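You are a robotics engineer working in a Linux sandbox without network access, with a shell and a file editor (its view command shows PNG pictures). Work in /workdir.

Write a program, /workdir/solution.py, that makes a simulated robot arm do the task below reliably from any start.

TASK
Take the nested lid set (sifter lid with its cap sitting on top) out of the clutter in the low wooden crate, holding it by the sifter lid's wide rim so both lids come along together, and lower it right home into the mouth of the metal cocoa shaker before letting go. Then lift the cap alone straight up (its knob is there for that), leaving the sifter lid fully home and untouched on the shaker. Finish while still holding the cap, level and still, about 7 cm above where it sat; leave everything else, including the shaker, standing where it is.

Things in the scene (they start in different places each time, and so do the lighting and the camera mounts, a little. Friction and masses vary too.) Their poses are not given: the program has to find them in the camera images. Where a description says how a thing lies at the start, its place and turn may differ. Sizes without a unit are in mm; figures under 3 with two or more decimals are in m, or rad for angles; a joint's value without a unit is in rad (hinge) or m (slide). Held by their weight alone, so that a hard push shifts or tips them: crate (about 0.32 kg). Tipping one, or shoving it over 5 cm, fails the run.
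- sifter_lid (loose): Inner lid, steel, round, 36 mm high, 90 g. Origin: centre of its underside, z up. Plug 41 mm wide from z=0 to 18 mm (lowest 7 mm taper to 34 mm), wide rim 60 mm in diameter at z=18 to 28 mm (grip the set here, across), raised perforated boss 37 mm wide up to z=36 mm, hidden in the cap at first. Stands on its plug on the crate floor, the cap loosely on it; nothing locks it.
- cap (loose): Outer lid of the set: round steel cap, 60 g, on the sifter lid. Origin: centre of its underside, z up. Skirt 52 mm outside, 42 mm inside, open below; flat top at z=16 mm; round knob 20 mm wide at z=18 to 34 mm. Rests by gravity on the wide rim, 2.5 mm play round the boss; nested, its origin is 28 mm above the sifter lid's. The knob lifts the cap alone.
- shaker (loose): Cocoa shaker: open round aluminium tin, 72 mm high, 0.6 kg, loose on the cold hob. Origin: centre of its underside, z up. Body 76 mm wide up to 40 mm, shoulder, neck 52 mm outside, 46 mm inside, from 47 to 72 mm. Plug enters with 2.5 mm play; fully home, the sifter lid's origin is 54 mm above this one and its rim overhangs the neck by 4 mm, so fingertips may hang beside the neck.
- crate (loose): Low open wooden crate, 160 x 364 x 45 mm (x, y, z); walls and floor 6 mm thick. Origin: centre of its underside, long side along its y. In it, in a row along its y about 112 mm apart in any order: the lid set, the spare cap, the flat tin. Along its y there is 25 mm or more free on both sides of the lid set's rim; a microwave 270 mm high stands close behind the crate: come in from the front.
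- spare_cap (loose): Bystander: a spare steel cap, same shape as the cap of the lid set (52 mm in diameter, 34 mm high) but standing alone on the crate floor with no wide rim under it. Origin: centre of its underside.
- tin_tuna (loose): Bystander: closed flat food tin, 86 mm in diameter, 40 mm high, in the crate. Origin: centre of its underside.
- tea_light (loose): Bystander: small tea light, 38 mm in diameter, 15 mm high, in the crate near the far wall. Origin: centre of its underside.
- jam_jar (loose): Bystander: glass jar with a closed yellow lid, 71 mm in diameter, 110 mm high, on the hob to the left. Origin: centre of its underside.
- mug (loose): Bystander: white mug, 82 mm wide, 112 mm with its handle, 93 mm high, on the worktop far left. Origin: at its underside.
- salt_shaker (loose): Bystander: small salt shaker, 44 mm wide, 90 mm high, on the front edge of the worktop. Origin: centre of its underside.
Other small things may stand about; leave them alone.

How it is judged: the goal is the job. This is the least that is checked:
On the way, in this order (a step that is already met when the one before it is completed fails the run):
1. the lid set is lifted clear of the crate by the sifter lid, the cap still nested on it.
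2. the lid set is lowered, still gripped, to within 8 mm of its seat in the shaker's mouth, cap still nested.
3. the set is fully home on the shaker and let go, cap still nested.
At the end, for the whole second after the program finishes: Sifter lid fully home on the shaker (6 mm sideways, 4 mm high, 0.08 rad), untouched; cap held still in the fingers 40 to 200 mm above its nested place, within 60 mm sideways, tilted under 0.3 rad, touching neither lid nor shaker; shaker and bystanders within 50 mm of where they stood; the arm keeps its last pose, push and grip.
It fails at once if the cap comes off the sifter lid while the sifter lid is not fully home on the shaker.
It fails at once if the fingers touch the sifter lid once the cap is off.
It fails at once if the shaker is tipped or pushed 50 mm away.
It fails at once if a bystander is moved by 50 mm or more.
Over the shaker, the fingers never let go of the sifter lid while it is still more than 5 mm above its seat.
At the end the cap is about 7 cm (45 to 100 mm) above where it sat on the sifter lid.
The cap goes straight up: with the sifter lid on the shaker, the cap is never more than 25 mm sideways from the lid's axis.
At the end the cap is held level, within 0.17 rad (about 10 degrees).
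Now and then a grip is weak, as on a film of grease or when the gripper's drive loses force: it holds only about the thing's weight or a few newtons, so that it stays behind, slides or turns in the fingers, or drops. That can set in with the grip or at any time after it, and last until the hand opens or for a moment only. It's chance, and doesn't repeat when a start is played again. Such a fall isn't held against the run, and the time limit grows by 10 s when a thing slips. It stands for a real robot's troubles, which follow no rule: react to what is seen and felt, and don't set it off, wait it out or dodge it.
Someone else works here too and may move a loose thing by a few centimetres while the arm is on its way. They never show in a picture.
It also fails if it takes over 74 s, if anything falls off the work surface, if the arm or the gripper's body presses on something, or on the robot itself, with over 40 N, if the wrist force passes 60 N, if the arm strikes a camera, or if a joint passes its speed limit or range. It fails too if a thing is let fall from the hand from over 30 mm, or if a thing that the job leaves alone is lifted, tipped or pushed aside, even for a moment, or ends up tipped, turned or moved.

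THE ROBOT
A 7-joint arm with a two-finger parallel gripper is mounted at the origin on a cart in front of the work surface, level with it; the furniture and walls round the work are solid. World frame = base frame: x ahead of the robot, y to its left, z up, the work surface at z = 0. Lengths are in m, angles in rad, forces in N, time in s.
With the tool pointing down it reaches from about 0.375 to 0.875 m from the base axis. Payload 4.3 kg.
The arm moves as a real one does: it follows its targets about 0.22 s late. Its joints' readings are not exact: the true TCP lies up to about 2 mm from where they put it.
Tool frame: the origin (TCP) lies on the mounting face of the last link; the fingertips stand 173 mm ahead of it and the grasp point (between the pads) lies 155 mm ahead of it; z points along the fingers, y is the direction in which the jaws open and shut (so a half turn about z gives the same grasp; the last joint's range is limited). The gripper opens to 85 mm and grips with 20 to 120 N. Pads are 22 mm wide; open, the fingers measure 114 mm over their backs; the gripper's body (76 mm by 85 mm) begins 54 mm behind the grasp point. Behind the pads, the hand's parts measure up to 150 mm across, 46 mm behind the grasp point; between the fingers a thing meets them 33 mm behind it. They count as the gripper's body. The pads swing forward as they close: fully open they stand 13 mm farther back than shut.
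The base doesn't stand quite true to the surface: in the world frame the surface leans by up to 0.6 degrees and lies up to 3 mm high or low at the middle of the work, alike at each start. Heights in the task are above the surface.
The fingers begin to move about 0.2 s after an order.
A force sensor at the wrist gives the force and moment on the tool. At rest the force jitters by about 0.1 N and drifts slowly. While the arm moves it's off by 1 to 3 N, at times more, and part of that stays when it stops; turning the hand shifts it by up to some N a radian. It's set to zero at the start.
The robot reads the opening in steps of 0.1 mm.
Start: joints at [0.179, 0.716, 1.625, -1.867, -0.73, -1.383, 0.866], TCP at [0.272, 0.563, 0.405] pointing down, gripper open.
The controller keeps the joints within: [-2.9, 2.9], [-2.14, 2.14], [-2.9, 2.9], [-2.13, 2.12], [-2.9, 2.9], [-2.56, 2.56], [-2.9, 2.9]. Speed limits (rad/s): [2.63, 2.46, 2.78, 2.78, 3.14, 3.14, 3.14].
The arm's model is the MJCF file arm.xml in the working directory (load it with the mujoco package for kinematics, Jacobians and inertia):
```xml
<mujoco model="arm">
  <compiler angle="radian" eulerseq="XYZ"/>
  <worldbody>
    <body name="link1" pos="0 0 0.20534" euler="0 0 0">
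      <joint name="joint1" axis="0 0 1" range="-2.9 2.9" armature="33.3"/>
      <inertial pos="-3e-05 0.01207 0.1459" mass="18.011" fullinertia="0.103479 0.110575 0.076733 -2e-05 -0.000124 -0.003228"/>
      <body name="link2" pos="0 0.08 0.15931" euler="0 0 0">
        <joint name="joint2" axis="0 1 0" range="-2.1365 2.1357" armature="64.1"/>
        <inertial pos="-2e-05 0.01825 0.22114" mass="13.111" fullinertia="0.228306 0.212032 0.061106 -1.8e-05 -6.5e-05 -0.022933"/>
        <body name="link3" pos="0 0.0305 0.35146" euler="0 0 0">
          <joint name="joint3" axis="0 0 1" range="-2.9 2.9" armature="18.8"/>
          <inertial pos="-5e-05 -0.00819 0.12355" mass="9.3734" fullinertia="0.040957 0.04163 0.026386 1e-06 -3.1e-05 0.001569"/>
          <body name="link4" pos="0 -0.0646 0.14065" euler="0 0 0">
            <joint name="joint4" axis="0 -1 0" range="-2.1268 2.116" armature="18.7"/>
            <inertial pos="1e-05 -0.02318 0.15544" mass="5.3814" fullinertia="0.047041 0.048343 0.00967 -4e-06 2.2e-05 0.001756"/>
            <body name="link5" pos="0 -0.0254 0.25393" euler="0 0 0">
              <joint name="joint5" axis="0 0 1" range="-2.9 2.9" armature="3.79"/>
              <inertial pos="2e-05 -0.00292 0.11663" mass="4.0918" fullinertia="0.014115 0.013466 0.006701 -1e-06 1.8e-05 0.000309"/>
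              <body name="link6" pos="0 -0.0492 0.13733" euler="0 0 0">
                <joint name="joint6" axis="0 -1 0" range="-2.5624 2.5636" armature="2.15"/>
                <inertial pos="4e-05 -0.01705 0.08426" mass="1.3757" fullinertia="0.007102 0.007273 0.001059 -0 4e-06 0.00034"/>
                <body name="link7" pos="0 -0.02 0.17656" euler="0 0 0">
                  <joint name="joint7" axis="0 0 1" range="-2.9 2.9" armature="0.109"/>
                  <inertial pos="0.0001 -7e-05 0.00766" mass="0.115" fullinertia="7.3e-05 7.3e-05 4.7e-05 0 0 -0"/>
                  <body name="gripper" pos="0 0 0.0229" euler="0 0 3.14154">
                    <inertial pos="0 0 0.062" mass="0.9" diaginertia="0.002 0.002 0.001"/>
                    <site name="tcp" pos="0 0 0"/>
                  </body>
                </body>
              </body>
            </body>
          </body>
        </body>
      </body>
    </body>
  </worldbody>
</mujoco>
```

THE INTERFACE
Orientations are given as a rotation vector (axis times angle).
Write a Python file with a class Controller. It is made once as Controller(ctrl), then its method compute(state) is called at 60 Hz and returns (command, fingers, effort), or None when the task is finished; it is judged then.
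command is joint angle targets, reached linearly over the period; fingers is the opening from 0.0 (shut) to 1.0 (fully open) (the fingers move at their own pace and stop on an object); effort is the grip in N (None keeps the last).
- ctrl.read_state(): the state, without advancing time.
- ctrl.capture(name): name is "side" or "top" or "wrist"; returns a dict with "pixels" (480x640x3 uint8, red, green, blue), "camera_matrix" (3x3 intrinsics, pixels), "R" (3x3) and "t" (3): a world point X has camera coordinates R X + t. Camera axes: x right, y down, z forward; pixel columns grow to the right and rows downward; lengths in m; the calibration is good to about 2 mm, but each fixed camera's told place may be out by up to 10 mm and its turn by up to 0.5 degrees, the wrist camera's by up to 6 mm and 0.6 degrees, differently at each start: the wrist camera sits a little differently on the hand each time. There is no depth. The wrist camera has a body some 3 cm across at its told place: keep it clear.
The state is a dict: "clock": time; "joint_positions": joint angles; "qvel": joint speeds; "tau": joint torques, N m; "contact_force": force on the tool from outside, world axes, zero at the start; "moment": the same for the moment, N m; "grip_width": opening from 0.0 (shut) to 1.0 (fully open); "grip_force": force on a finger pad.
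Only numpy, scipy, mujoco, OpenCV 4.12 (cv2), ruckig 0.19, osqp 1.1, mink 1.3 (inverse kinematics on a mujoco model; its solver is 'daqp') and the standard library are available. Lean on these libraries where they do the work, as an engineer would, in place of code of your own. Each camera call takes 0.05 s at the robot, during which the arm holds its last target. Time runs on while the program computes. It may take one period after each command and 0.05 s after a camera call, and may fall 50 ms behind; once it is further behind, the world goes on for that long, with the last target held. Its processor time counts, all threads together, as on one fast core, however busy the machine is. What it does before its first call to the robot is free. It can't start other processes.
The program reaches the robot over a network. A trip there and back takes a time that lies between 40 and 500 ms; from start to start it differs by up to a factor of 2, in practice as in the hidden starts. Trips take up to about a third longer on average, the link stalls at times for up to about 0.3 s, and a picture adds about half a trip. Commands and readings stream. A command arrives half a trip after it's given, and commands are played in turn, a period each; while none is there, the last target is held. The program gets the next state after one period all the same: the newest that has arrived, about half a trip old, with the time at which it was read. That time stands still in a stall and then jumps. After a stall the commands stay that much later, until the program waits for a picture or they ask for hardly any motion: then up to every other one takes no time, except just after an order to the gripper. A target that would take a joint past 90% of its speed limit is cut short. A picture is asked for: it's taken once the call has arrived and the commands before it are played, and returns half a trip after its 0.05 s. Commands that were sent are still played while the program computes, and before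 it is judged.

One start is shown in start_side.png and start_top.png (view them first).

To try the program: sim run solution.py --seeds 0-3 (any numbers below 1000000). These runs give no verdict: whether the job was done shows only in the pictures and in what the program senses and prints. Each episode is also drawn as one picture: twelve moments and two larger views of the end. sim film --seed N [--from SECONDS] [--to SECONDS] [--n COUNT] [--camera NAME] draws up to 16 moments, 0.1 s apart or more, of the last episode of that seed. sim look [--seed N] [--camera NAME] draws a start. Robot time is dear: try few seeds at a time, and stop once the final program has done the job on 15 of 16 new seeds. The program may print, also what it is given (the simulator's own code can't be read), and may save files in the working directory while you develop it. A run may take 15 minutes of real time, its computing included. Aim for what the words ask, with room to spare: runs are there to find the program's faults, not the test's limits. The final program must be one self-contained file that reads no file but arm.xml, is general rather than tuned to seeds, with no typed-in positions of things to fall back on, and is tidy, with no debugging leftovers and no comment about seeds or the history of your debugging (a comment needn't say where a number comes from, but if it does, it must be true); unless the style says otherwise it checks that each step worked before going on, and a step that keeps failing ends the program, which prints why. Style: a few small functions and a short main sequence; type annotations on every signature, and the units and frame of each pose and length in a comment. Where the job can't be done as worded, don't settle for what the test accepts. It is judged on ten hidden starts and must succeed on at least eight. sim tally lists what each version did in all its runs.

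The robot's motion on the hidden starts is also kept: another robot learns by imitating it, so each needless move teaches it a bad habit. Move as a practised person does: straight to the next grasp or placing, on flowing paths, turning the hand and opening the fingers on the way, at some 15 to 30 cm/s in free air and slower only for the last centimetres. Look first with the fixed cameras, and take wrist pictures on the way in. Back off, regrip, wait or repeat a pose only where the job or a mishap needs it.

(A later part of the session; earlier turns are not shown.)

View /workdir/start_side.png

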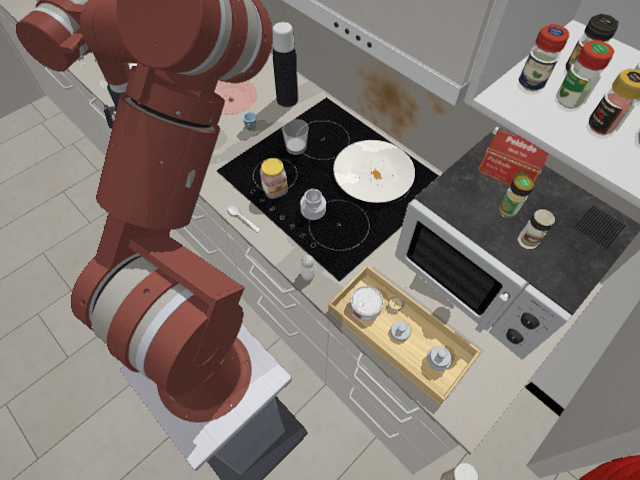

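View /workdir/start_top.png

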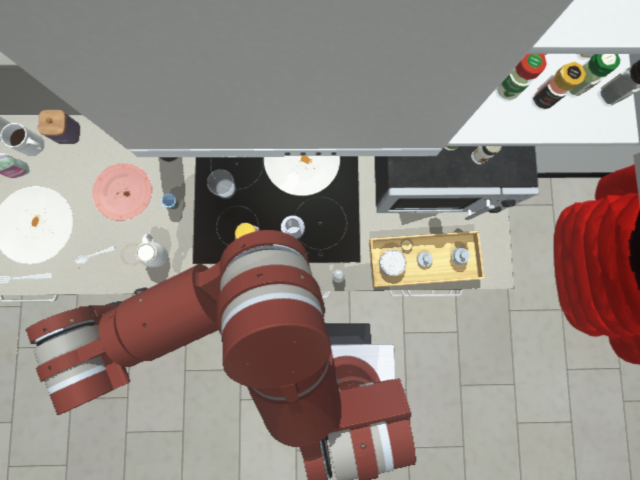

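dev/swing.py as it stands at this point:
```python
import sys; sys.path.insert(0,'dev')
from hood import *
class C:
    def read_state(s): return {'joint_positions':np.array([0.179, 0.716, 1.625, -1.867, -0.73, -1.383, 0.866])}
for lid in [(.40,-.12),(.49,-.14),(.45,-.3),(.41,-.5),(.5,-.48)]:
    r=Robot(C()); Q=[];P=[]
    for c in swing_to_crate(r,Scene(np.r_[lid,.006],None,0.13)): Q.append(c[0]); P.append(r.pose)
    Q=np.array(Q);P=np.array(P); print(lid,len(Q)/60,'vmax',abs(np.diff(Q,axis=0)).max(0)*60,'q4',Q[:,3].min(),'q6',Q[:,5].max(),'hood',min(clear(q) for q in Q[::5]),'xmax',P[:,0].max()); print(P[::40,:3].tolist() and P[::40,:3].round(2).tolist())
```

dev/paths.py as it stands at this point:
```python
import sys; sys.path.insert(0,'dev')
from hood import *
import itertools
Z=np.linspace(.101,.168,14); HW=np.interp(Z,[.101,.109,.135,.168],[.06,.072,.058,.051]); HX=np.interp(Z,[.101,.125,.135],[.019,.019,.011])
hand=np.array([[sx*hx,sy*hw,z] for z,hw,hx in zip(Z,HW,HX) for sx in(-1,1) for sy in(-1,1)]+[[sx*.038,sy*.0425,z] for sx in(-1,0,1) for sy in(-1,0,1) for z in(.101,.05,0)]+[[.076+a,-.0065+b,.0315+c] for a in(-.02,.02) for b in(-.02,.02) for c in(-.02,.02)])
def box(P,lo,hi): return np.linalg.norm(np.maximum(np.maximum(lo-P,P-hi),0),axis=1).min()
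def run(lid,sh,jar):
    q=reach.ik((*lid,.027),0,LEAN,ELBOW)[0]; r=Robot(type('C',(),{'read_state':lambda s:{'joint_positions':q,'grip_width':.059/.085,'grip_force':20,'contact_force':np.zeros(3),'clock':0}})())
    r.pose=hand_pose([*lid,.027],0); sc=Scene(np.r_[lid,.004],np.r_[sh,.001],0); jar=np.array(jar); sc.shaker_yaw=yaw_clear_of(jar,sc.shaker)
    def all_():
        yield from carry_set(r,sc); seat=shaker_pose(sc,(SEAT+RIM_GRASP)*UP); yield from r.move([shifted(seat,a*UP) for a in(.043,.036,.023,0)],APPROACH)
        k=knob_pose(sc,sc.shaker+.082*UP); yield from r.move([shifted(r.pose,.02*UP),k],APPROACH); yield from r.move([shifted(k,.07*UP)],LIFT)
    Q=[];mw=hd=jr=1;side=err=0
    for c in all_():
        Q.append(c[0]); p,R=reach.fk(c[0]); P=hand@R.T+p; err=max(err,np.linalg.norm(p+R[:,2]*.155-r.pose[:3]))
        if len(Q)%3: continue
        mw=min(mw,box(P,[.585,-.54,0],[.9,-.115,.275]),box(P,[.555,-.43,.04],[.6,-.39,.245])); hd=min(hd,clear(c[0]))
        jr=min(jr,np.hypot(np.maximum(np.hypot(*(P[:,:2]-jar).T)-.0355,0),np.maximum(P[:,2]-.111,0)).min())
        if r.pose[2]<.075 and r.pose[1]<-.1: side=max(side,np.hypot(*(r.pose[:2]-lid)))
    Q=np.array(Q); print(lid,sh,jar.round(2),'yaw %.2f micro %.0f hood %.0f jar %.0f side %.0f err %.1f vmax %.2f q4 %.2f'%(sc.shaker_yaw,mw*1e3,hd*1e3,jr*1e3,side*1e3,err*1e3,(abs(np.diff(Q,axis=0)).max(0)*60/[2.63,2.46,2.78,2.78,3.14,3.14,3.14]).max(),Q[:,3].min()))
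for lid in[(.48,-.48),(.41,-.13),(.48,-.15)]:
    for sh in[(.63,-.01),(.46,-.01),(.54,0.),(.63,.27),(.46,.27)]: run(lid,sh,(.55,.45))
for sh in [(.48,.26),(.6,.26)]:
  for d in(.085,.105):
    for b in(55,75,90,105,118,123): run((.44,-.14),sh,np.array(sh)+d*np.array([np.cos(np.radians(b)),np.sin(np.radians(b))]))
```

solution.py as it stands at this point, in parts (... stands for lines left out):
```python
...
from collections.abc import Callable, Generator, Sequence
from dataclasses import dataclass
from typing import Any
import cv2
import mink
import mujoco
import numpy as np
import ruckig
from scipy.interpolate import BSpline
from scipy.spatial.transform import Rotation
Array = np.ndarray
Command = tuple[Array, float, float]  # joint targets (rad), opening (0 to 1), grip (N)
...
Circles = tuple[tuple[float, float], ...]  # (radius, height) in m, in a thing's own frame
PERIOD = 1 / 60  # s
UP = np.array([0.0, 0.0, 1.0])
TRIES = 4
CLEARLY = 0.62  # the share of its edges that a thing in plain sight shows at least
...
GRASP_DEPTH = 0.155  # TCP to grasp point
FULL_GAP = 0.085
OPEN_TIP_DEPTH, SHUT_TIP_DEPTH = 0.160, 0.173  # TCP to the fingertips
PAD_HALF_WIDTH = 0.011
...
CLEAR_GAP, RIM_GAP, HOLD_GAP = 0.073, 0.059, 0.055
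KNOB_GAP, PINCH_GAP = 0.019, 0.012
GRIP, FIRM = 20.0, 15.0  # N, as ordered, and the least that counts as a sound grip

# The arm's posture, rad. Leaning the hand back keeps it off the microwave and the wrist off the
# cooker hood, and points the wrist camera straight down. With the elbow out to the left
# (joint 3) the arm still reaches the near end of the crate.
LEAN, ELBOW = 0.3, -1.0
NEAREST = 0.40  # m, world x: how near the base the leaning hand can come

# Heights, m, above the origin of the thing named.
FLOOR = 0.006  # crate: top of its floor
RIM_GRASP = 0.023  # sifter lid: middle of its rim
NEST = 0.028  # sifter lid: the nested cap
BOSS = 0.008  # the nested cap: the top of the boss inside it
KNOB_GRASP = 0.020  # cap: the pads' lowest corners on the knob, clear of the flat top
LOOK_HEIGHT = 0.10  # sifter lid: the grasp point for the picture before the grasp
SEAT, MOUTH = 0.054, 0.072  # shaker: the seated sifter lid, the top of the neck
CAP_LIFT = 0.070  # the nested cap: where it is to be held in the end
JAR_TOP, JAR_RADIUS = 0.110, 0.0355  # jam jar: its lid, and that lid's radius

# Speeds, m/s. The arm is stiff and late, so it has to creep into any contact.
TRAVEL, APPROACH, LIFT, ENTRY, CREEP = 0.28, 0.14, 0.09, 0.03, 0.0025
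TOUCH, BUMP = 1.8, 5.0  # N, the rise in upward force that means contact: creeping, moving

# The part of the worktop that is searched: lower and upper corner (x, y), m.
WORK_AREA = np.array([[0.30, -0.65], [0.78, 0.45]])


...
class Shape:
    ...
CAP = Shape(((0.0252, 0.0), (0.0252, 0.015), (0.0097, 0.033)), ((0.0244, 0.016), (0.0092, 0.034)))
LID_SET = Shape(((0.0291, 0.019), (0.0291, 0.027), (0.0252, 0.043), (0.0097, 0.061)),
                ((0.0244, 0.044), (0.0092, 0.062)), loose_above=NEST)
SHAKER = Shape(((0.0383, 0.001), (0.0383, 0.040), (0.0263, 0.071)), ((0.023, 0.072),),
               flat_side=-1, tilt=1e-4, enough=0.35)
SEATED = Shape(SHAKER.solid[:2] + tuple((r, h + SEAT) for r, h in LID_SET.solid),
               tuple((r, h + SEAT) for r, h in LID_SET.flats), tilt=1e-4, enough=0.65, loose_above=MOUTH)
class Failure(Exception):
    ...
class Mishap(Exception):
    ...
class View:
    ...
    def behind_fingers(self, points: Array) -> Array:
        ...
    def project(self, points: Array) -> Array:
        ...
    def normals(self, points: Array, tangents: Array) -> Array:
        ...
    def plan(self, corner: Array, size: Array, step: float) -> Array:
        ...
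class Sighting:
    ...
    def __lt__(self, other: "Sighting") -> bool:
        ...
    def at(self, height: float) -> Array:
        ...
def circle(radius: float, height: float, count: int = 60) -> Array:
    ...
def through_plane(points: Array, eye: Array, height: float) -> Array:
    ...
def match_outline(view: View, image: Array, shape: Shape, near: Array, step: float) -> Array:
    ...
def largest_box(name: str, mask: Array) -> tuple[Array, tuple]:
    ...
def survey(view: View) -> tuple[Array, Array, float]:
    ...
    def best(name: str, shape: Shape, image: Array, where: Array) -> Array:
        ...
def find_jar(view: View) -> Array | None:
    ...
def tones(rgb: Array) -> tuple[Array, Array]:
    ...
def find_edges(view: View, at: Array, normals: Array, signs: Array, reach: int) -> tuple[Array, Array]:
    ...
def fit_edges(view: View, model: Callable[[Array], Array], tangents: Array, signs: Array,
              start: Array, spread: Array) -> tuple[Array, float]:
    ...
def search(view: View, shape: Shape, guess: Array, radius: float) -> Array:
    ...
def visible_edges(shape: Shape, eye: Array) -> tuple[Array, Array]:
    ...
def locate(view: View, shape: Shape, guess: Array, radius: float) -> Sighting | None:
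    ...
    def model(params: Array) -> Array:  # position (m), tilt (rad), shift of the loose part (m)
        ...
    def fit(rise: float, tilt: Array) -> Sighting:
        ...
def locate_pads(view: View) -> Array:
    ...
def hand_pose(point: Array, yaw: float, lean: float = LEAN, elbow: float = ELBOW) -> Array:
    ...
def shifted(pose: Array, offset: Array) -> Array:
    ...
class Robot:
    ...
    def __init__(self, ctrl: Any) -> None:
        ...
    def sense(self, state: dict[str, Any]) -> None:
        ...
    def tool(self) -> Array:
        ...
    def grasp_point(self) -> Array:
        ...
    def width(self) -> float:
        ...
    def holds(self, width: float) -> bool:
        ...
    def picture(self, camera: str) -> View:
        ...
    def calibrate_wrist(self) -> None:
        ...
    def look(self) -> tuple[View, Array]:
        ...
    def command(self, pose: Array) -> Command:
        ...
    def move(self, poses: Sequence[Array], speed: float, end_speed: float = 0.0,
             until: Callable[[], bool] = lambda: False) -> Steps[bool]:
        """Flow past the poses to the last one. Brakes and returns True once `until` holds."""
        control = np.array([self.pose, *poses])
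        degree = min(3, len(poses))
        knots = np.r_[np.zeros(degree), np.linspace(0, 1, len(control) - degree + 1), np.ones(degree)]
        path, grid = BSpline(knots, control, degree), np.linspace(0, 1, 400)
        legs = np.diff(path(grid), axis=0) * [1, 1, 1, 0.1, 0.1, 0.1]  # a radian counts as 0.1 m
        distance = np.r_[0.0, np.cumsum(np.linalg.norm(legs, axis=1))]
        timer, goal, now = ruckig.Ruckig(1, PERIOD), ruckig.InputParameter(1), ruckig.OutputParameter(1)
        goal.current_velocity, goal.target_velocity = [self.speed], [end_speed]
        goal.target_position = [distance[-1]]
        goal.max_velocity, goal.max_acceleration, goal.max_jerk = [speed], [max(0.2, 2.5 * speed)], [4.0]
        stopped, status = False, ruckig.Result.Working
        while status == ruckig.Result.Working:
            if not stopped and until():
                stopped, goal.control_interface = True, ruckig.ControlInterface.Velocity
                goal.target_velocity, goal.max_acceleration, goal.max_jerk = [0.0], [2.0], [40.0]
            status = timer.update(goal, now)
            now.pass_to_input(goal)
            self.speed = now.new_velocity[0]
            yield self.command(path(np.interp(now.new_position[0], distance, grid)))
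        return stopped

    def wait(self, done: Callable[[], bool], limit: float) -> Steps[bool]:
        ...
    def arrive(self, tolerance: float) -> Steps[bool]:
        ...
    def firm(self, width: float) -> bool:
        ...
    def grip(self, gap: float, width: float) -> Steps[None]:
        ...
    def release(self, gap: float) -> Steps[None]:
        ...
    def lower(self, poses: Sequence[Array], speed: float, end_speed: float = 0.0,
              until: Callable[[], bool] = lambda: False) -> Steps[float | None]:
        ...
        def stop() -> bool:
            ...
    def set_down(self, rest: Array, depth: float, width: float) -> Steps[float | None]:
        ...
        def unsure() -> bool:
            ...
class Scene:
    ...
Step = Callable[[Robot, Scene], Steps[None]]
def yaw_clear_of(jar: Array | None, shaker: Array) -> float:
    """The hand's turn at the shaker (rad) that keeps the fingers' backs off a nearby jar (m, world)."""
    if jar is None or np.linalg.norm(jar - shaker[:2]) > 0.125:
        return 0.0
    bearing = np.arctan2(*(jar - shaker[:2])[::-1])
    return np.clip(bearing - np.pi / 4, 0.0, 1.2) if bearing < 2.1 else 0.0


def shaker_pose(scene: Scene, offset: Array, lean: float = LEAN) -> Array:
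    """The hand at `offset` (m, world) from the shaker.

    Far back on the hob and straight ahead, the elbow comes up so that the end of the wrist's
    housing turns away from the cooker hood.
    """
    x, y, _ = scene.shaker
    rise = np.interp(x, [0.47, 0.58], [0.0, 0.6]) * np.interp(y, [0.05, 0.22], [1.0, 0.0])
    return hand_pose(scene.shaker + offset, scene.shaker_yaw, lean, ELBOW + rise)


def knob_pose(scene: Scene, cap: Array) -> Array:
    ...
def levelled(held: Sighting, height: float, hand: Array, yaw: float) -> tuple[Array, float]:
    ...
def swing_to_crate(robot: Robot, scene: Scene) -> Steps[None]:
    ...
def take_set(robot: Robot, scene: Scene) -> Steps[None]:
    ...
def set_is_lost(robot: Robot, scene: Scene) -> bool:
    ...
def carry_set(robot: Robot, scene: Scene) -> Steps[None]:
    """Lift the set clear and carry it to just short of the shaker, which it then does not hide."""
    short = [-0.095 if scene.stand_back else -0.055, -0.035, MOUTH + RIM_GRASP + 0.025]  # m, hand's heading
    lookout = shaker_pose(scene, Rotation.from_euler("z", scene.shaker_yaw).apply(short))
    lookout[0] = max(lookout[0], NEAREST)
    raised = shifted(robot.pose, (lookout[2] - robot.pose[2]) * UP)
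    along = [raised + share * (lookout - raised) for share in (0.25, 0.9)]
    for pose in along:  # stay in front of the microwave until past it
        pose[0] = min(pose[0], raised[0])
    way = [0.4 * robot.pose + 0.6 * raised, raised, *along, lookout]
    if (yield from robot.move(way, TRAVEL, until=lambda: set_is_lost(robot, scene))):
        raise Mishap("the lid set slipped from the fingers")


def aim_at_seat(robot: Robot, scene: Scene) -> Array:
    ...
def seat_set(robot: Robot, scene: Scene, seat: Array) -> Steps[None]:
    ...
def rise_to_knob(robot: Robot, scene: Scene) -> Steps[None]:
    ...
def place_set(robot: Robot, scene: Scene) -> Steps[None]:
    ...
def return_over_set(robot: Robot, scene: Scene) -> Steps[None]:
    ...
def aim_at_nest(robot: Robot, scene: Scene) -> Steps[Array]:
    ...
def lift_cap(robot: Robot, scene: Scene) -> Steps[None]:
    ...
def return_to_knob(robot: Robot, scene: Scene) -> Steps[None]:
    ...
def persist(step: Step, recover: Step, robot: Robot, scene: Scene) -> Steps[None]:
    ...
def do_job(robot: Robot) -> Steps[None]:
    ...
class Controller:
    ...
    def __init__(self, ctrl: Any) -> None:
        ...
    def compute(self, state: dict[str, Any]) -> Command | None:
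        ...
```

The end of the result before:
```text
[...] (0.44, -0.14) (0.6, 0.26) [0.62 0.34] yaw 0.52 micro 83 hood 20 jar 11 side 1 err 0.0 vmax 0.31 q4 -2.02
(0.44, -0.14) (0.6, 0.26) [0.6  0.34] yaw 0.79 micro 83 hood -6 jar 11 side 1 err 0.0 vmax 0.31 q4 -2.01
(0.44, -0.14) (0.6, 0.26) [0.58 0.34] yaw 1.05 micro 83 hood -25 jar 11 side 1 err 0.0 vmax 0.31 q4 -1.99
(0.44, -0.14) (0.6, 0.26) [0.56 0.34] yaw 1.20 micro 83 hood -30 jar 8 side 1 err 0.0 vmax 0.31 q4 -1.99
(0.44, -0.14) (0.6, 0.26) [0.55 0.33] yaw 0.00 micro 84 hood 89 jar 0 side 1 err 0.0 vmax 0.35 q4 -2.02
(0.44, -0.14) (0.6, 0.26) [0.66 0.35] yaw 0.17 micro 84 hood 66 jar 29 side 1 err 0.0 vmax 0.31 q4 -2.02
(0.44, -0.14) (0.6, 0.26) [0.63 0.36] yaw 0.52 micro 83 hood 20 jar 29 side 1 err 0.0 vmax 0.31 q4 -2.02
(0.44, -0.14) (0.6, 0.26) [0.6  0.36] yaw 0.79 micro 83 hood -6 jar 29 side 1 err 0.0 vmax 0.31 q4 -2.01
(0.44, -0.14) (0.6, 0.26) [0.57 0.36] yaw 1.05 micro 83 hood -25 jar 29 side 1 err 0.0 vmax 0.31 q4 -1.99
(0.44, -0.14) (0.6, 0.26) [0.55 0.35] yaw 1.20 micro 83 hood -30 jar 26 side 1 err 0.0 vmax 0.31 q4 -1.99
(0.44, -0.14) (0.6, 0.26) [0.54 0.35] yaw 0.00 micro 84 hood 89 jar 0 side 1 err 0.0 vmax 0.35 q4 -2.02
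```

```bash
cd /workdir; python - <<'E'
s=open('solution.py').read()
def rep(a,b):
    global s
    assert s.count(a)==1,(a,s.count(a)); s=s.replace(a,b)
def between(a,b,new):
    global s
    i=s.index(a); j=s.index(b,i); s=s[:i]+new+s[j:]
between("    if jar is None or","def shaker_pose",'''    if jar is None:
        return 0.0
    ahead, left = jar - shaker[:2]
    off_axis = np.arctan2(-ahead, left)
    needed = np.interp(np.hypot(ahead, left), [0.085, 0.115, 0.13], [0.7, 0.4, 0.0])
    return -np.copysign(max(needed - abs(off_axis), 0.0), off_axis)


''')
rep('''    Far back on the hob and straight ahead, the elbow comes up so that the end of the wrist's
    housing turns away from the cooker hood.''','''    Far back on the hob, unless the arm lies well left of the hand's heading, the elbow comes up so
    that the end of the wrist's housing turns away from the cooker hood.''')
rep("    rise = np.interp(x, [0.47, 0.58], [0.0, 0.6]) * np.interp(y, [0.05, 0.22], [1.0, 0.0])\n","    left = np.arctan2(y, x) - scene.shaker_yaw  # rad\n    rise = np.interp(x, [0.47, 0.58], [0.0, 1.0]) * np.interp(left, [-0.3, 0.08, 0.36], [0.9, 0.6, 0.0])\n")
between("    short = [","    lookout[0] =",'''    right = np.interp(scene.shaker[1], [0.0, 0.2], [0.015, 0.05])  # m; little room beside the microwave
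    short = [-0.095 if scene.stand_back else -0.06, -right, MOUTH + RIM_GRASP + 0.03]  # m, along the hand's heading
    lookout = shaker_pose(scene, Rotation.from_euler("z", scene.shaker_yaw).apply(short))
''')
rep("[1, 1, 1, 0.1, 0.1, 0.1]  # a radian counts as 0.1 m","[1, 1, 1, 0.15, 0.2, 0.2]  # angles count as lengths")
rep("TRAVEL, APPROACH, LIFT, ENTRY, CREEP = 0.28,","TRAVEL, APPROACH, LIFT, ENTRY, CREEP = 0.29,")
open('solution.py','w').write(s)
E
sed -i 's/(55,75,90,105,118,123)/(60,80,89,91,105,123)/' dev/paths.py; python dev/paths.py; python dev/swing.py | grep vmax
```

```text
(0.48, -0.48) (0.63, -0.01) [0.55 0.45] yaw -0.00 micro 14 hood 38 jar 357 side 1 err 0.0 vmax 0.45 q4 -1.95
(0.48, -0.48) (0.46, -0.01) [0.55 0.45] yaw 0.00 micro 19 hood 36 jar 363 side 1 err 0.9 vmax 0.51 q4 -2.10
(0.48, -0.48) (0.54, 0.0) [0.55 0.45] yaw 0.00 micro 14 hood 36 jar 344 side 1 err 0.0 vmax 0.31 q4 -2.01
(0.48, -0.48) (0.63, 0.27) [0.55 0.45] yaw -0.00 micro 14 hood 35 jar 84 side 1 err 0.0 vmax 0.31 q4 -1.91
(0.48, -0.48) (0.46, 0.27) [0.55 0.45] yaw 0.00 micro 17 hood 35 jar 104 side 1 err 0.0 vmax 0.38 q4 -2.06
(0.41, -0.13) (0.63, -0.01) [0.55 0.45] yaw -0.00 micro 21 hood 52 jar 357 side 0 err 0.2 vmax 0.89 q4 -2.10
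(0.41, -0.13) (0.46, -0.01) [0.55 0.45] yaw 0.00 micro 112 hood 90 jar 363 side 0 err 0.9 vmax 0.51 q4 -2.10
(0.41, -0.13) (0.54, 0.0) [0.55 0.45] yaw 0.00 micro 59 hood 71 jar 344 side 0 err 0.1 vmax 0.80 q4 -2.10
(0.41, -0.13) (0.63, 0.27) [0.55 0.45] yaw -0.00 micro 114 hood 80 jar 84 side 1 err 0.0 vmax 0.40 q4 -2.09
(0.41, -0.13) (0.46, 0.27) [0.55 0.45] yaw 0.00 micro 114 hood 90 jar 104 side 1 err 0.1 vmax 0.49 q4 -2.10
(0.48, -0.15) (0.63, -0.01) [0.55 0.45] yaw -0.00 micro 21 hood 52 jar 357 side 0 err 0.0 vmax 0.58 q4 -1.99
(0.48, -0.15) (0.46, -0.01) [0.55 0.45] yaw 0.00 micro 44 hood 90 jar 363 side 0 err 0.9 vmax 0.58 q4 -2.10
(0.48, -0.15) (0.54, 0.0) [0.55 0.45] yaw 0.00 micro 44 hood 71 jar 344 side 0 err 0.0 vmax 0.40 q4 -2.01
(0.48, -0.15) (0.63, 0.27) [0.55 0.45] yaw -0.00 micro 44 hood 80 jar 84 side 1 err 0.0 vmax 0.32 q4 -1.92
(0.48, -0.15) (0.46, 0.27) [0.55 0.45] yaw 0.00 micro 44 hood 90 jar 104 side 1 err 0.0 vmax 0.36 q4 -2.02
(0.44, -0.14) (0.48, 0.26) [0.52 0.33] yaw 0.18 micro 84 hood 90 jar 7 side 1 err 0.0 vmax 0.32 q4 -2.03
(0.44, -0.14) (0.48, 0.26) [0.49 0.34] yaw 0.53 micro 83 hood 90 jar 7 side 1 err 0.0 vmax 0.33 q4 -2.02
(0.44, -0.14) (0.48, 0.26) [0.48 0.34] yaw 0.68 micro 83 hood 90 jar 7 side 1 err 0.0 vmax 0.33 q4 -2.01
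(0.44, -0.14) (0.48, 0.26) [0.48 0.34] yaw -0.68 micro 84 hood 90 jar 0 side 1 err 0.0 vmax 0.64 q4 -2.05
(0.44, -0.14) (0.48, 0.26) [0.46 0.34] yaw -0.44 micro 84 hood 90 jar 0 side 1 err 0.0 vmax 0.57 q4 -2.05
(0.44, -0.14) (0.48, 0.26) [0.43 0.33] yaw -0.12 micro 84 hood 90 jar 0 side 1 err 0.0 vmax 0.43 q4 -2.05
(0.44, -0.14) (0.48, 0.26) [0.53 0.35] yaw 0.00 micro 84 hood 90 jar 16 side 1 err 0.0 vmax 0.37 q4 -2.04
(0.44, -0.14) (0.48, 0.26) [0.5  0.36] yaw 0.33 micro 84 hood 90 jar 15 side 1 err 0.0 vmax 0.33 q4 -2.02
(0.44, -0.14) (0.48, 0.26) [0.48 0.36] yaw 0.48 micro 83 hood 90 jar 15 side 1 err 0.0 vmax 0.33 q4 -2.02
(0.44, -0.14) (0.48, 0.26) [0.48 0.36] yaw -0.48 micro 84 hood 90 jar 0 side 1 err 0.0 vmax 0.58 q4 -2.05
(0.44, -0.14) (0.48, 0.26) [0.45 0.36] yaw -0.24 micro 84 hood 90 jar 0 side 1 err 0.0 vmax 0.49 q4 -2.05
(0.44, -0.14) (0.48, 0.26) [0.42 0.35] yaw -0.00 micro 84 hood 90 jar 0 side 1 err 0.0 vmax 0.37 q4 -2.04
(0.44, -0.14) (0.6, 0.26) [0.64 0.33] yaw 0.18 micro 84 hood 90 jar 7 side 1 err 0.0 vmax 0.35 q4 -2.04
(0.44, -0.14) (0.6, 0.26) [0.61 0.34] yaw 0.53 micro 83 hood 90 jar 7 side 1 err 0.0 vmax 0.40 q4 -2.08
(0.44, -0.14) (0.6, 0.26) [0.6  0.34] yaw 0.68 micro 83 hood 74 jar 7 side 1 err 0.0 vmax 0.41 q4 -2.09
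(0.44, -0.14) (0.6, 0.26) [0.6  0.34] yaw -0.68 micro 84 hood 85 jar 0 side 1 err 0.0 vmax 0.62 q4 -2.02
(0.44, -0.14) (0.6, 0.26) [0.58 0.34] yaw -0.44 micro 84 hood 90 jar 0 side 1 err 0.0 vmax 0.54 q4 -2.02
(0.44, -0.14) (0.6, 0.26) [0.55 0.33] yaw -0.12 micro 84 hood 90 jar 0 side 1 err 0.0 vmax 0.41 q4 -2.02
(0.44, -0.14) (0.6, 0.26) [0.65 0.35] yaw 0.00 micro 84 hood 88 jar 16 side 1 err 0.0 vmax 0.35 q4 -2.02
(0.44, -0.14) (0.6, 0.26) [0.62 0.36] yaw 0.33 micro 83 hood 90 jar 15 side 1 err 0.0 vmax 0.38 q4 -2.07
(0.44, -0.14) (0.6, 0.26) [0.6  0.36] yaw 0.48 micro 83 hood 90 jar 15 side 1 err 0.0 vmax 0.39 q4 -2.08
(0.44, -0.14) (0.6, 0.26) [0.6  0.36] yaw -0.48 micro 84 hood 90 jar 0 side 1 err 0.0 vmax 0.56 q4 -2.02
(0.44, -0.14) (0.6, 0.26) [0.57 0.36] yaw -0.24 micro 84 hood 90 jar 0 side 1 err 0.0 vmax 0.46 q4 -2.02
(0.44, -0.14) (0.6, 0.26) [0.54 0.35] yaw -0.00 micro 84 hood 88 jar 0 side 1 err 0.0 vmax 0.35 q4 -2.02
(0.4, -0.12) 3.966666666666667 vmax [0.875 0.659 1.074 0.108 1.007 0.711 1.542] q4 -2.0694295592493797 q6 -0.49978938416948604 hood 0.11059360099962445 xmax 0.44221965317326295
(0.49, -0.14) 4.033333333333333 vmax [0.674 0.597 1.077 0.196 0.968 0.711 1.299] q4 -1.9628491676617004 q6 -0.5324370309116754 hood 0.06979686255548023 xmax 0.49
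(0.45, -0.3) 4.5 vmax [0.64  0.563 0.991 0.332 0.829 0.691 1.206] q4 -1.9869871217115394 q6 -0.5448129875001954 hood 0.046039863206615905 xmax 0.4708636940252064
(0.41, -0.5) 5.116666666666666 vmax [0.569 0.541 0.916 0.544 0.703 0.674 1.1  ] q4 -2.004808552425574 q6 -0.5667422764013136 hood 0.04795508988953499 xmax 0.47758733555327976
(0.5, -0.48) 5.05 vmax [0.532 0.543 0.945 0.585 0.721 0.681 1.071] q4 -1.9805011228299227 q6 -0.5733126747404129 hood 0.037577382918365425 xmax 0.5
```

```bash
cd /workdir; python - <<'E'
s=open('solution.py').read()
def rep(a,b):
    global s
    assert s.count(a)==1,(a,s.count(a)); s=s.replace(a,b)
def between(a,b,new):
    global s
    i=s.index(a); j=s.index(b,i); s=s[:i]+new+s[j:]
between("    off_axis = np.arctan2","def shaker_pose",'''    off_finger = np.arctan2(-ahead, left) - 0.2  # rad; the leaning finger lies behind the jaw axis
    needed = np.interp(np.hypot(ahead, left), [0.085, 0.115, 0.135], [0.85, 0.55, 0.0])
    if abs(off_finger) >= needed:
        return 0.0
    return off_finger + (needed if off_finger < 0.25 else -needed)  # a left turn leaves more room


''')
rep("pose[0] = min(pose[0], raised[0])","pose[0] = min(pose[0], max(raised[0], LANE))")
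rep("NEAREST = 0.40  # m, world x: how near the base the leaning hand can come","NEAREST, LANE = 0.41, 0.47  # m, world x: the hand's limit towards the base, and past the microwave")
open('solution.py','w').write(s)
E
sed -i 's/(60,80,89,91,105,123)/(60,90,105,115,117,130,145)/' dev/paths.py; python dev/paths.py
```

```text
(0.48, -0.48) (0.63, -0.01) [0.55 0.45] yaw 0.00 micro 14 hood 38 jar 357 side 1 err 0.0 vmax 0.45 q4 -1.95
(0.48, -0.48) (0.46, -0.01) [0.55 0.45] yaw 0.00 micro 18 hood 35 jar 363 side 1 err 0.0 vmax 0.32 q4 -2.09
(0.48, -0.48) (0.54, 0.0) [0.55 0.45] yaw 0.00 micro 14 hood 36 jar 344 side 1 err 0.0 vmax 0.31 q4 -2.01
(0.48, -0.48) (0.63, 0.27) [0.55 0.45] yaw 0.00 micro 14 hood 35 jar 84 side 1 err 0.0 vmax 0.31 q4 -1.91
(0.48, -0.48) (0.46, 0.27) [0.55 0.45] yaw 0.00 micro 17 hood 35 jar 104 side 1 err 0.0 vmax 0.37 q4 -2.05
(0.41, -0.13) (0.63, -0.01) [0.55 0.45] yaw 0.00 micro 21 hood 52 jar 357 side 0 err 0.0 vmax 0.57 q4 -2.06
(0.41, -0.13) (0.46, -0.01) [0.55 0.45] yaw 0.00 micro 112 hood 90 jar 363 side 0 err 0.0 vmax 0.41 q4 -2.09
(0.41, -0.13) (0.54, 0.0) [0.55 0.45] yaw 0.00 micro 59 hood 71 jar 344 side 0 err 0.0 vmax 0.52 q4 -2.06
(0.41, -0.13) (0.63, 0.27) [0.55 0.45] yaw 0.00 micro 96 hood 80 jar 84 side 1 err 0.0 vmax 0.45 q4 -2.06
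(0.41, -0.13) (0.46, 0.27) [0.55 0.45] yaw 0.00 micro 114 hood 90 jar 104 side 1 err 0.0 vmax 0.40 q4 -2.09
(0.48, -0.15) (0.63, -0.01) [0.55 0.45] yaw 0.00 micro 21 hood 52 jar 357 side 0 err 0.0 vmax 0.58 q4 -1.99
(0.48, -0.15) (0.46, -0.01) [0.55 0.45] yaw 0.00 micro 44 hood 90 jar 363 side 0 err 0.0 vmax 0.30 q4 -2.09
(0.48, -0.15) (0.54, 0.0) [0.55 0.45] yaw 0.00 micro 44 hood 71 jar 344 side 0 err 0.0 vmax 0.40 q4 -2.01
(0.48, -0.15) (0.63, 0.27) [0.55 0.45] yaw 0.00 micro 44 hood 80 jar 84 side 1 err 0.0 vmax 0.32 q4 -1.92
(0.48, -0.15) (0.46, 0.27) [0.55 0.45] yaw 0.00 micro 44 hood 90 jar 104 side 1 err 0.0 vmax 0.36 q4 -2.01
(0.44, -0.14) (0.48, 0.26) [0.52 0.33] yaw 0.13 micro 84 hood 90 jar 5 side 1 err 0.0 vmax 0.33 q4 -2.04
(0.44, -0.14) (0.48, 0.26) [0.48 0.34] yaw 0.65 micro 81 hood 90 jar 5 side 1 err 0.0 vmax 0.33 q4 -1.99
(0.44, -0.14) (0.48, 0.26) [0.46 0.34] yaw 0.91 micro 78 hood 68 jar 5 side 1 err 0.0 vmax 0.33 q4 -1.98
(0.44, -0.14) (0.48, 0.26) [0.44 0.34] yaw 1.09 micro 77 hood 51 jar 5 side 1 err 0.0 vmax 0.33 q4 -1.98
(0.44, -0.14) (0.48, 0.26) [0.44 0.34] yaw -0.58 micro 84 hood 90 jar 2 side 1 err 0.0 vmax 0.61 q4 -2.04
(0.44, -0.14) (0.48, 0.26) [0.43 0.33] yaw -0.35 micro 84 hood 90 jar 2 side 1 err 0.0 vmax 0.53 q4 -2.05
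(0.44, -0.14) (0.48, 0.26) [0.41 0.31] yaw -0.09 micro 84 hood 90 jar 1 side 1 err 0.0 vmax 0.42 q4 -2.05
(0.44, -0.14) (0.48, 0.26) [0.53 0.35] yaw 0.00 micro 84 hood 90 jar 16 side 1 err 0.0 vmax 0.37 q4 -2.04
(0.44, -0.14) (0.48, 0.26) [0.48 0.36] yaw 0.45 micro 82 hood 90 jar 13 side 1 err 0.0 vmax 0.33 q4 -2.01
(0.44, -0.14) (0.48, 0.26) [0.45 0.36] yaw 0.71 micro 80 hood 90 jar 13 side 1 err 0.0 vmax 0.33 q4 -1.98
(0.44, -0.14) (0.48, 0.26) [0.44 0.36] yaw 0.89 micro 78 hood 71 jar 13 side 1 err 0.0 vmax 0.33 q4 -1.98
(0.44, -0.14) (0.48, 0.26) [0.43 0.35] yaw -0.38 micro 84 hood 90 jar 8 side 1 err 0.0 vmax 0.54 q4 -2.05
(0.44, -0.14) (0.48, 0.26) [0.41 0.34] yaw -0.15 micro 84 hood 90 jar 8 side 1 err 0.0 vmax 0.45 q4 -2.05
(0.44, -0.14) (0.48, 0.26) [0.39 0.32] yaw 0.00 micro 84 hood 90 jar 8 side 1 err 0.0 vmax 0.37 q4 -2.04
(0.44, -0.14) (0.6, 0.26) [0.64 0.33] yaw 0.13 micro 71 hood 88 jar 5 side 1 err 0.0 vmax 0.38 q4 -1.98
(0.44, -0.14) (0.6, 0.26) [0.6  0.34] yaw 0.65 micro 69 hood 79 jar 5 side 1 err 0.0 vmax 0.38 q4 -2.02
(0.44, -0.14) (0.6, 0.26) [0.58 0.34] yaw 0.91 micro 70 hood 25 jar 5 side 1 err 0.0 vmax 0.38 q4 -2.01
(0.44, -0.14) (0.6, 0.26) [0.56 0.34] yaw 1.09 micro 70 hood -4 jar 5 side 1 err 0.0 vmax 0.38 q4 -1.99
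(0.44, -0.14) (0.6, 0.26) [0.56 0.34] yaw -0.58 micro 76 hood 90 jar 1 side 1 err 0.0 vmax 0.56 q4 -1.98
(0.44, -0.14) (0.6, 0.26) [0.55 0.33] yaw -0.35 micro 75 hood 90 jar 1 side 1 err 0.0 vmax 0.48 q4 -1.98
(0.44, -0.14) (0.6, 0.26) [0.53 0.31] yaw -0.09 micro 73 hood 90 jar 1 side 1 err 0.0 vmax 0.40 q4 -1.98
(0.44, -0.14) (0.6, 0.26) [0.65 0.35] yaw 0.00 micro 72 hood 88 jar 16 side 1 err 0.0 vmax 0.39 q4 -1.98
(0.44, -0.14) (0.6, 0.26) [0.6  0.36] yaw 0.45 micro 69 hood 90 jar 13 side 1 err 0.0 vmax 0.37 q4 -2.01
(0.44, -0.14) (0.6, 0.26) [0.57 0.36] yaw 0.71 micro 69 hood 69 jar 13 side 1 err 0.0 vmax 0.38 q4 -2.03
(0.44, -0.14) (0.6, 0.26) [0.56 0.36] yaw 0.89 micro 70 hood 29 jar 13 side 1 err 0.0 vmax 0.38 q4 -2.01
(0.44, -0.14) (0.6, 0.26) [0.55 0.35] yaw -0.38 micro 75 hood 90 jar 8 side 1 err 0.0 vmax 0.49 q4 -1.98
(0.44, -0.14) (0.6, 0.26) [0.53 0.34] yaw -0.15 micro 73 hood 90 jar 8 side 1 err 0.0 vmax 0.42 q4 -1.98
(0.44, -0.14) (0.6, 0.26) [0.51 0.32] yaw 0.00 micro 72 hood 88 jar 8 side 1 err 0.0 vmax 0.39 q4 -1.98
```

```bash
cd /workdir; sed -i 's/off_finger < 0.25/off_finger < 0.2/' solution.py
cat > dev/fault.py <<'E'

_L=Controller; _sv=survey
def survey(v):
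    lid,sh,yaw=_sv(v); return lid+MOVE[0],sh+MOVE[1],yaw
class Controller(_L):
    def __init__(s,c): super().__init__(c); s.todo=list(FAULTS); s.n=0; s.weak=False
    def compute(s,st):
        r=s.robot
        if s.weak:
            if r.gap>.06: s.weak=False
            else: st=dict(st,grip_force=7.)
        c=super().compute(st)
        if c is None: return None
        if s.todo and s.n==0:
            kind,gap,cond=s.todo[0]
            if r.gap==gap and st['grip_force']>15 and cond(r.pose):
                s.todo.pop(0); print('  %.2f FAULT'%st['clock'],kind,r.grasp_point())
                if kind=='weak': s.weak=True
                else: s.n=14; s.w=(r.width()+.005)/FULL_GAP
        if s.n: s.n-=1; return c[0],max(c[1],s.w),c[2]
        return c
E
mk(){ (cat solution.py dev/tail.py; echo "$2"; cat dev/fault.py) > dev/$1.py; }
mk f1 "MOVE=([.02,-.03,0],[.04,.015,0]); FAULTS=[('drop',HOLD_GAP,lambda p:p[2]>.034),('drop',PINCH_GAP,lambda p:p[2]>.14)]"
mk f2 "MOVE=([-.03,.02,0],[-.03,-.02,0]); FAULTS=[('drop',HOLD_GAP,lambda p:p[1]>-.05 and p[2]<.088),('weak',PINCH_GAP,lambda p:p[2]>.17)]"
mk f3 "MOVE=([0,0,0],[0,0,0]); FAULTS=[('drop',PINCH_GAP,lambda p:p[2]>.185)]"
sim run dev/f1.py --seeds 4; sim run dev/f2.py --seeds 11; sim run dev/f3.py --seeds 1
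```

```text
seed 4: ran (25.32 s, 0.2 s of it while the program computed)
  peaks (forces smoothed over 0.04 s; joint_speed as a share of its limit): {'wrist_N': 22.69, 'joint_speed': 0.38}
  printed:
    data/run_1799220984906937065.pkl
      5.13 LID_SET at [ 444.3 -254.5    3. ] d [-15.7  31.5  -3. ] tilt [-0.012 -0.003] sup 0.86
      7.01 FAULT drop [ 0.4445 -0.2541  0.0273]
    Trying again: the lid set slipped from the fingers.
      8.87 LID_SET at [ 443.6 -252.6    7.9] d [2.5 1.1 1.9] tilt [-0.014 -0.003] sup 0.68
      13.32 SHAKER at [490.4 262.    0.3] d [-35.6 -11.   -5.7] tilt [-0.  0.] sup 0.86
      13.32 LID_SET at [502.  186.7 103.9] d [ 0.2 -0.5 -4.1] tilt [ 0.009 -0.004] sup 0.71
      17.48 touch -1.4 yaw 0.63 lean 0.30
      18.71 SEATED at [490.7 261.9  -1. ] d [ 0.3 -0.1 -1.2] tilt [ 0. -0.] sup 0.87
      19.75 FAULT drop [0.4859 0.2573 0.1232]
    Trying again: the cap slipped from the fingers.
      20.92 CAP at [488.9 260.8  82.1] d [-1.5 -1.2  0.6] tilt [0.004 0.003] sup 0.79
      23.96 CAP at [489.1 261.  150.2] d [ 0.   0.  -0.7] tilt [0.    0.003] sup 0.89
    Done: the sifter lid is home and the cap is held above it.
    weak at [(7.06, 11.9), (7.08, 7.8), (7.1, 7.8), (7.12, 7.0), (7.13, 6.4), (7.14, 6.4), (7.17, 6.3), (7.18, 6.2)]
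seed 4 drawn, picture: /workdir/pics/film_25_4.png
1 run
seed 11: ran (32.42 s, 0.48 s of it while the program computed)
  peaks (forces smoothed over 0.04 s; joint_speed as a share of its limit): {'wrist_N': 28.0, 'joint_speed': 0.35}
  printed:
    data/run_1799221148018835470.pkl
      5.57 LID_SET at [ 450.5 -421.1    4.5] d [ 18.5 -23.1  -1.5] tilt [-0.007 -0.005] sup 0.83
      10.33 SHAKER at [572.9 230.6   0.4] d [20.9 10.6 -5.6] tilt [-0. -0.] sup 0.69
      10.33 LID_SET at [507.7 139.2 109.5] d [-0.1  0.   1.1] tilt [-0.003 -0.014] sup 0.78
      12.03 FAULT drop [0.5719 0.231  0.0974]
      12.37 touch None yaw 0.38 lean 0.30
    Trying again: the lid set slipped from the fingers.
      13.97 LID_SET NOT FOUND [0.5733 0.2305 0.006 ]
      13.97 SEATED NOT FOUND [0.5733 0.2305 0.0004]
      13.97 LID_SET at [576.5 228.9  51.4] d [ 3.2 -1.6 -2.6] tilt [-0.024 -0.026] sup 0.66
      17.16 SHAKER at [574.6 226.4   1.7] d [ 1.7 -4.2  1.2] tilt [ 0. -0.] sup 0.75
      17.16 LID_SET at [542.6 171.5 105.4] d [-0.8 -0.4  1.8] tilt [-0.014  0.007] sup 0.74
      21.49 touch -2.2 yaw 0.38 lean 0.30
      23.01 SEATED at [575.1 227.4  -0.4] d [ 0.5  1.  -2.1] tilt [0. 0.] sup 0.90
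      24.39 FAULT weak [0.5687 0.2237 0.1436]
      25.32 CAP at [576.3 225.9 153.3] d [ 2.  -0.   1.8] tilt [-0.013 -0.   ] sup 0.68
      27.74 touch 1.1 yaw 0.38 lean 0.41
    Trying again: the cap was not held well.
      28.54 CAP at [574.2 225.8  82.5] d [-0.4 -0.6 -0.1] tilt [-0.021  0.008] sup 0.78
      31.01 CAP at [575.3 225.8 152.3] d [ 0.7 -0.6  0.4] tilt [-0.019 -0.001] sup 0.72
    Done: the sifter lid is home and the cap is held above it.
    weak at [(24.41, 7.0), (24.43, 7.0), (24.44, 7.0), (24.46, 7.0), (24.48, 7.0), (24.49, 7.0), (24.51, 7.0), (24.52, 7.0)]
seed 11 drawn, picture: /workdir/pics/film_26_11.png
1 run
seed 1: ran (20.81 s, 0.17 s of it while the program computed)
  peaks (forces smoothed over 0.04 s; joint_speed as a share of its limit): {'wrist_N': 11.7, 'joint_speed': 0.44}
  printed:
    data/run_1799221335471635795.pkl
      4.92 LID_SET at [ 449.8 -256.8    3.6] d [-0.2  7.2 -2.4] tilt [-0.006 -0.001] sup 0.83
      8.59 SHAKER at [604.9  27.    1.8] d [-1.1  9.  -4.2] tilt [-0.  0.] sup 0.99
      8.59 LID_SET at [532.5  -8.3 108.4] d [-0.4 -0.3  0.5] tilt [ 0.004 -0.009] sup 0.78
      11.97 touch -0.1 yaw 0.00 lean 0.30
      13.37 SEATED at [605.4  26.9   1.2] d [ 0.4 -0.1 -0.6] tilt [-0. -0.] sup 0.87
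      14.90 FAULT drop [0.5981 0.0265 0.1595]
    Trying again: the cap slipped from the fingers.
      16.03 CAP at [605.8  28.6  78.3] d [ 0.8  1.5 -5.5] tilt [-0.007 -0.002] sup 0.85
      19.43 CAP at [607.5  28.3 155.6] d [0.9 0.2 2.2] tilt [ 0.006 -0.006] sup 0.71
    Done: the sifter lid is home and the cap is held above it.
    weak at [(15.18, 0.4)]
seed 1 drawn, picture: /workdir/pics/film_27_1.png
1 run
```

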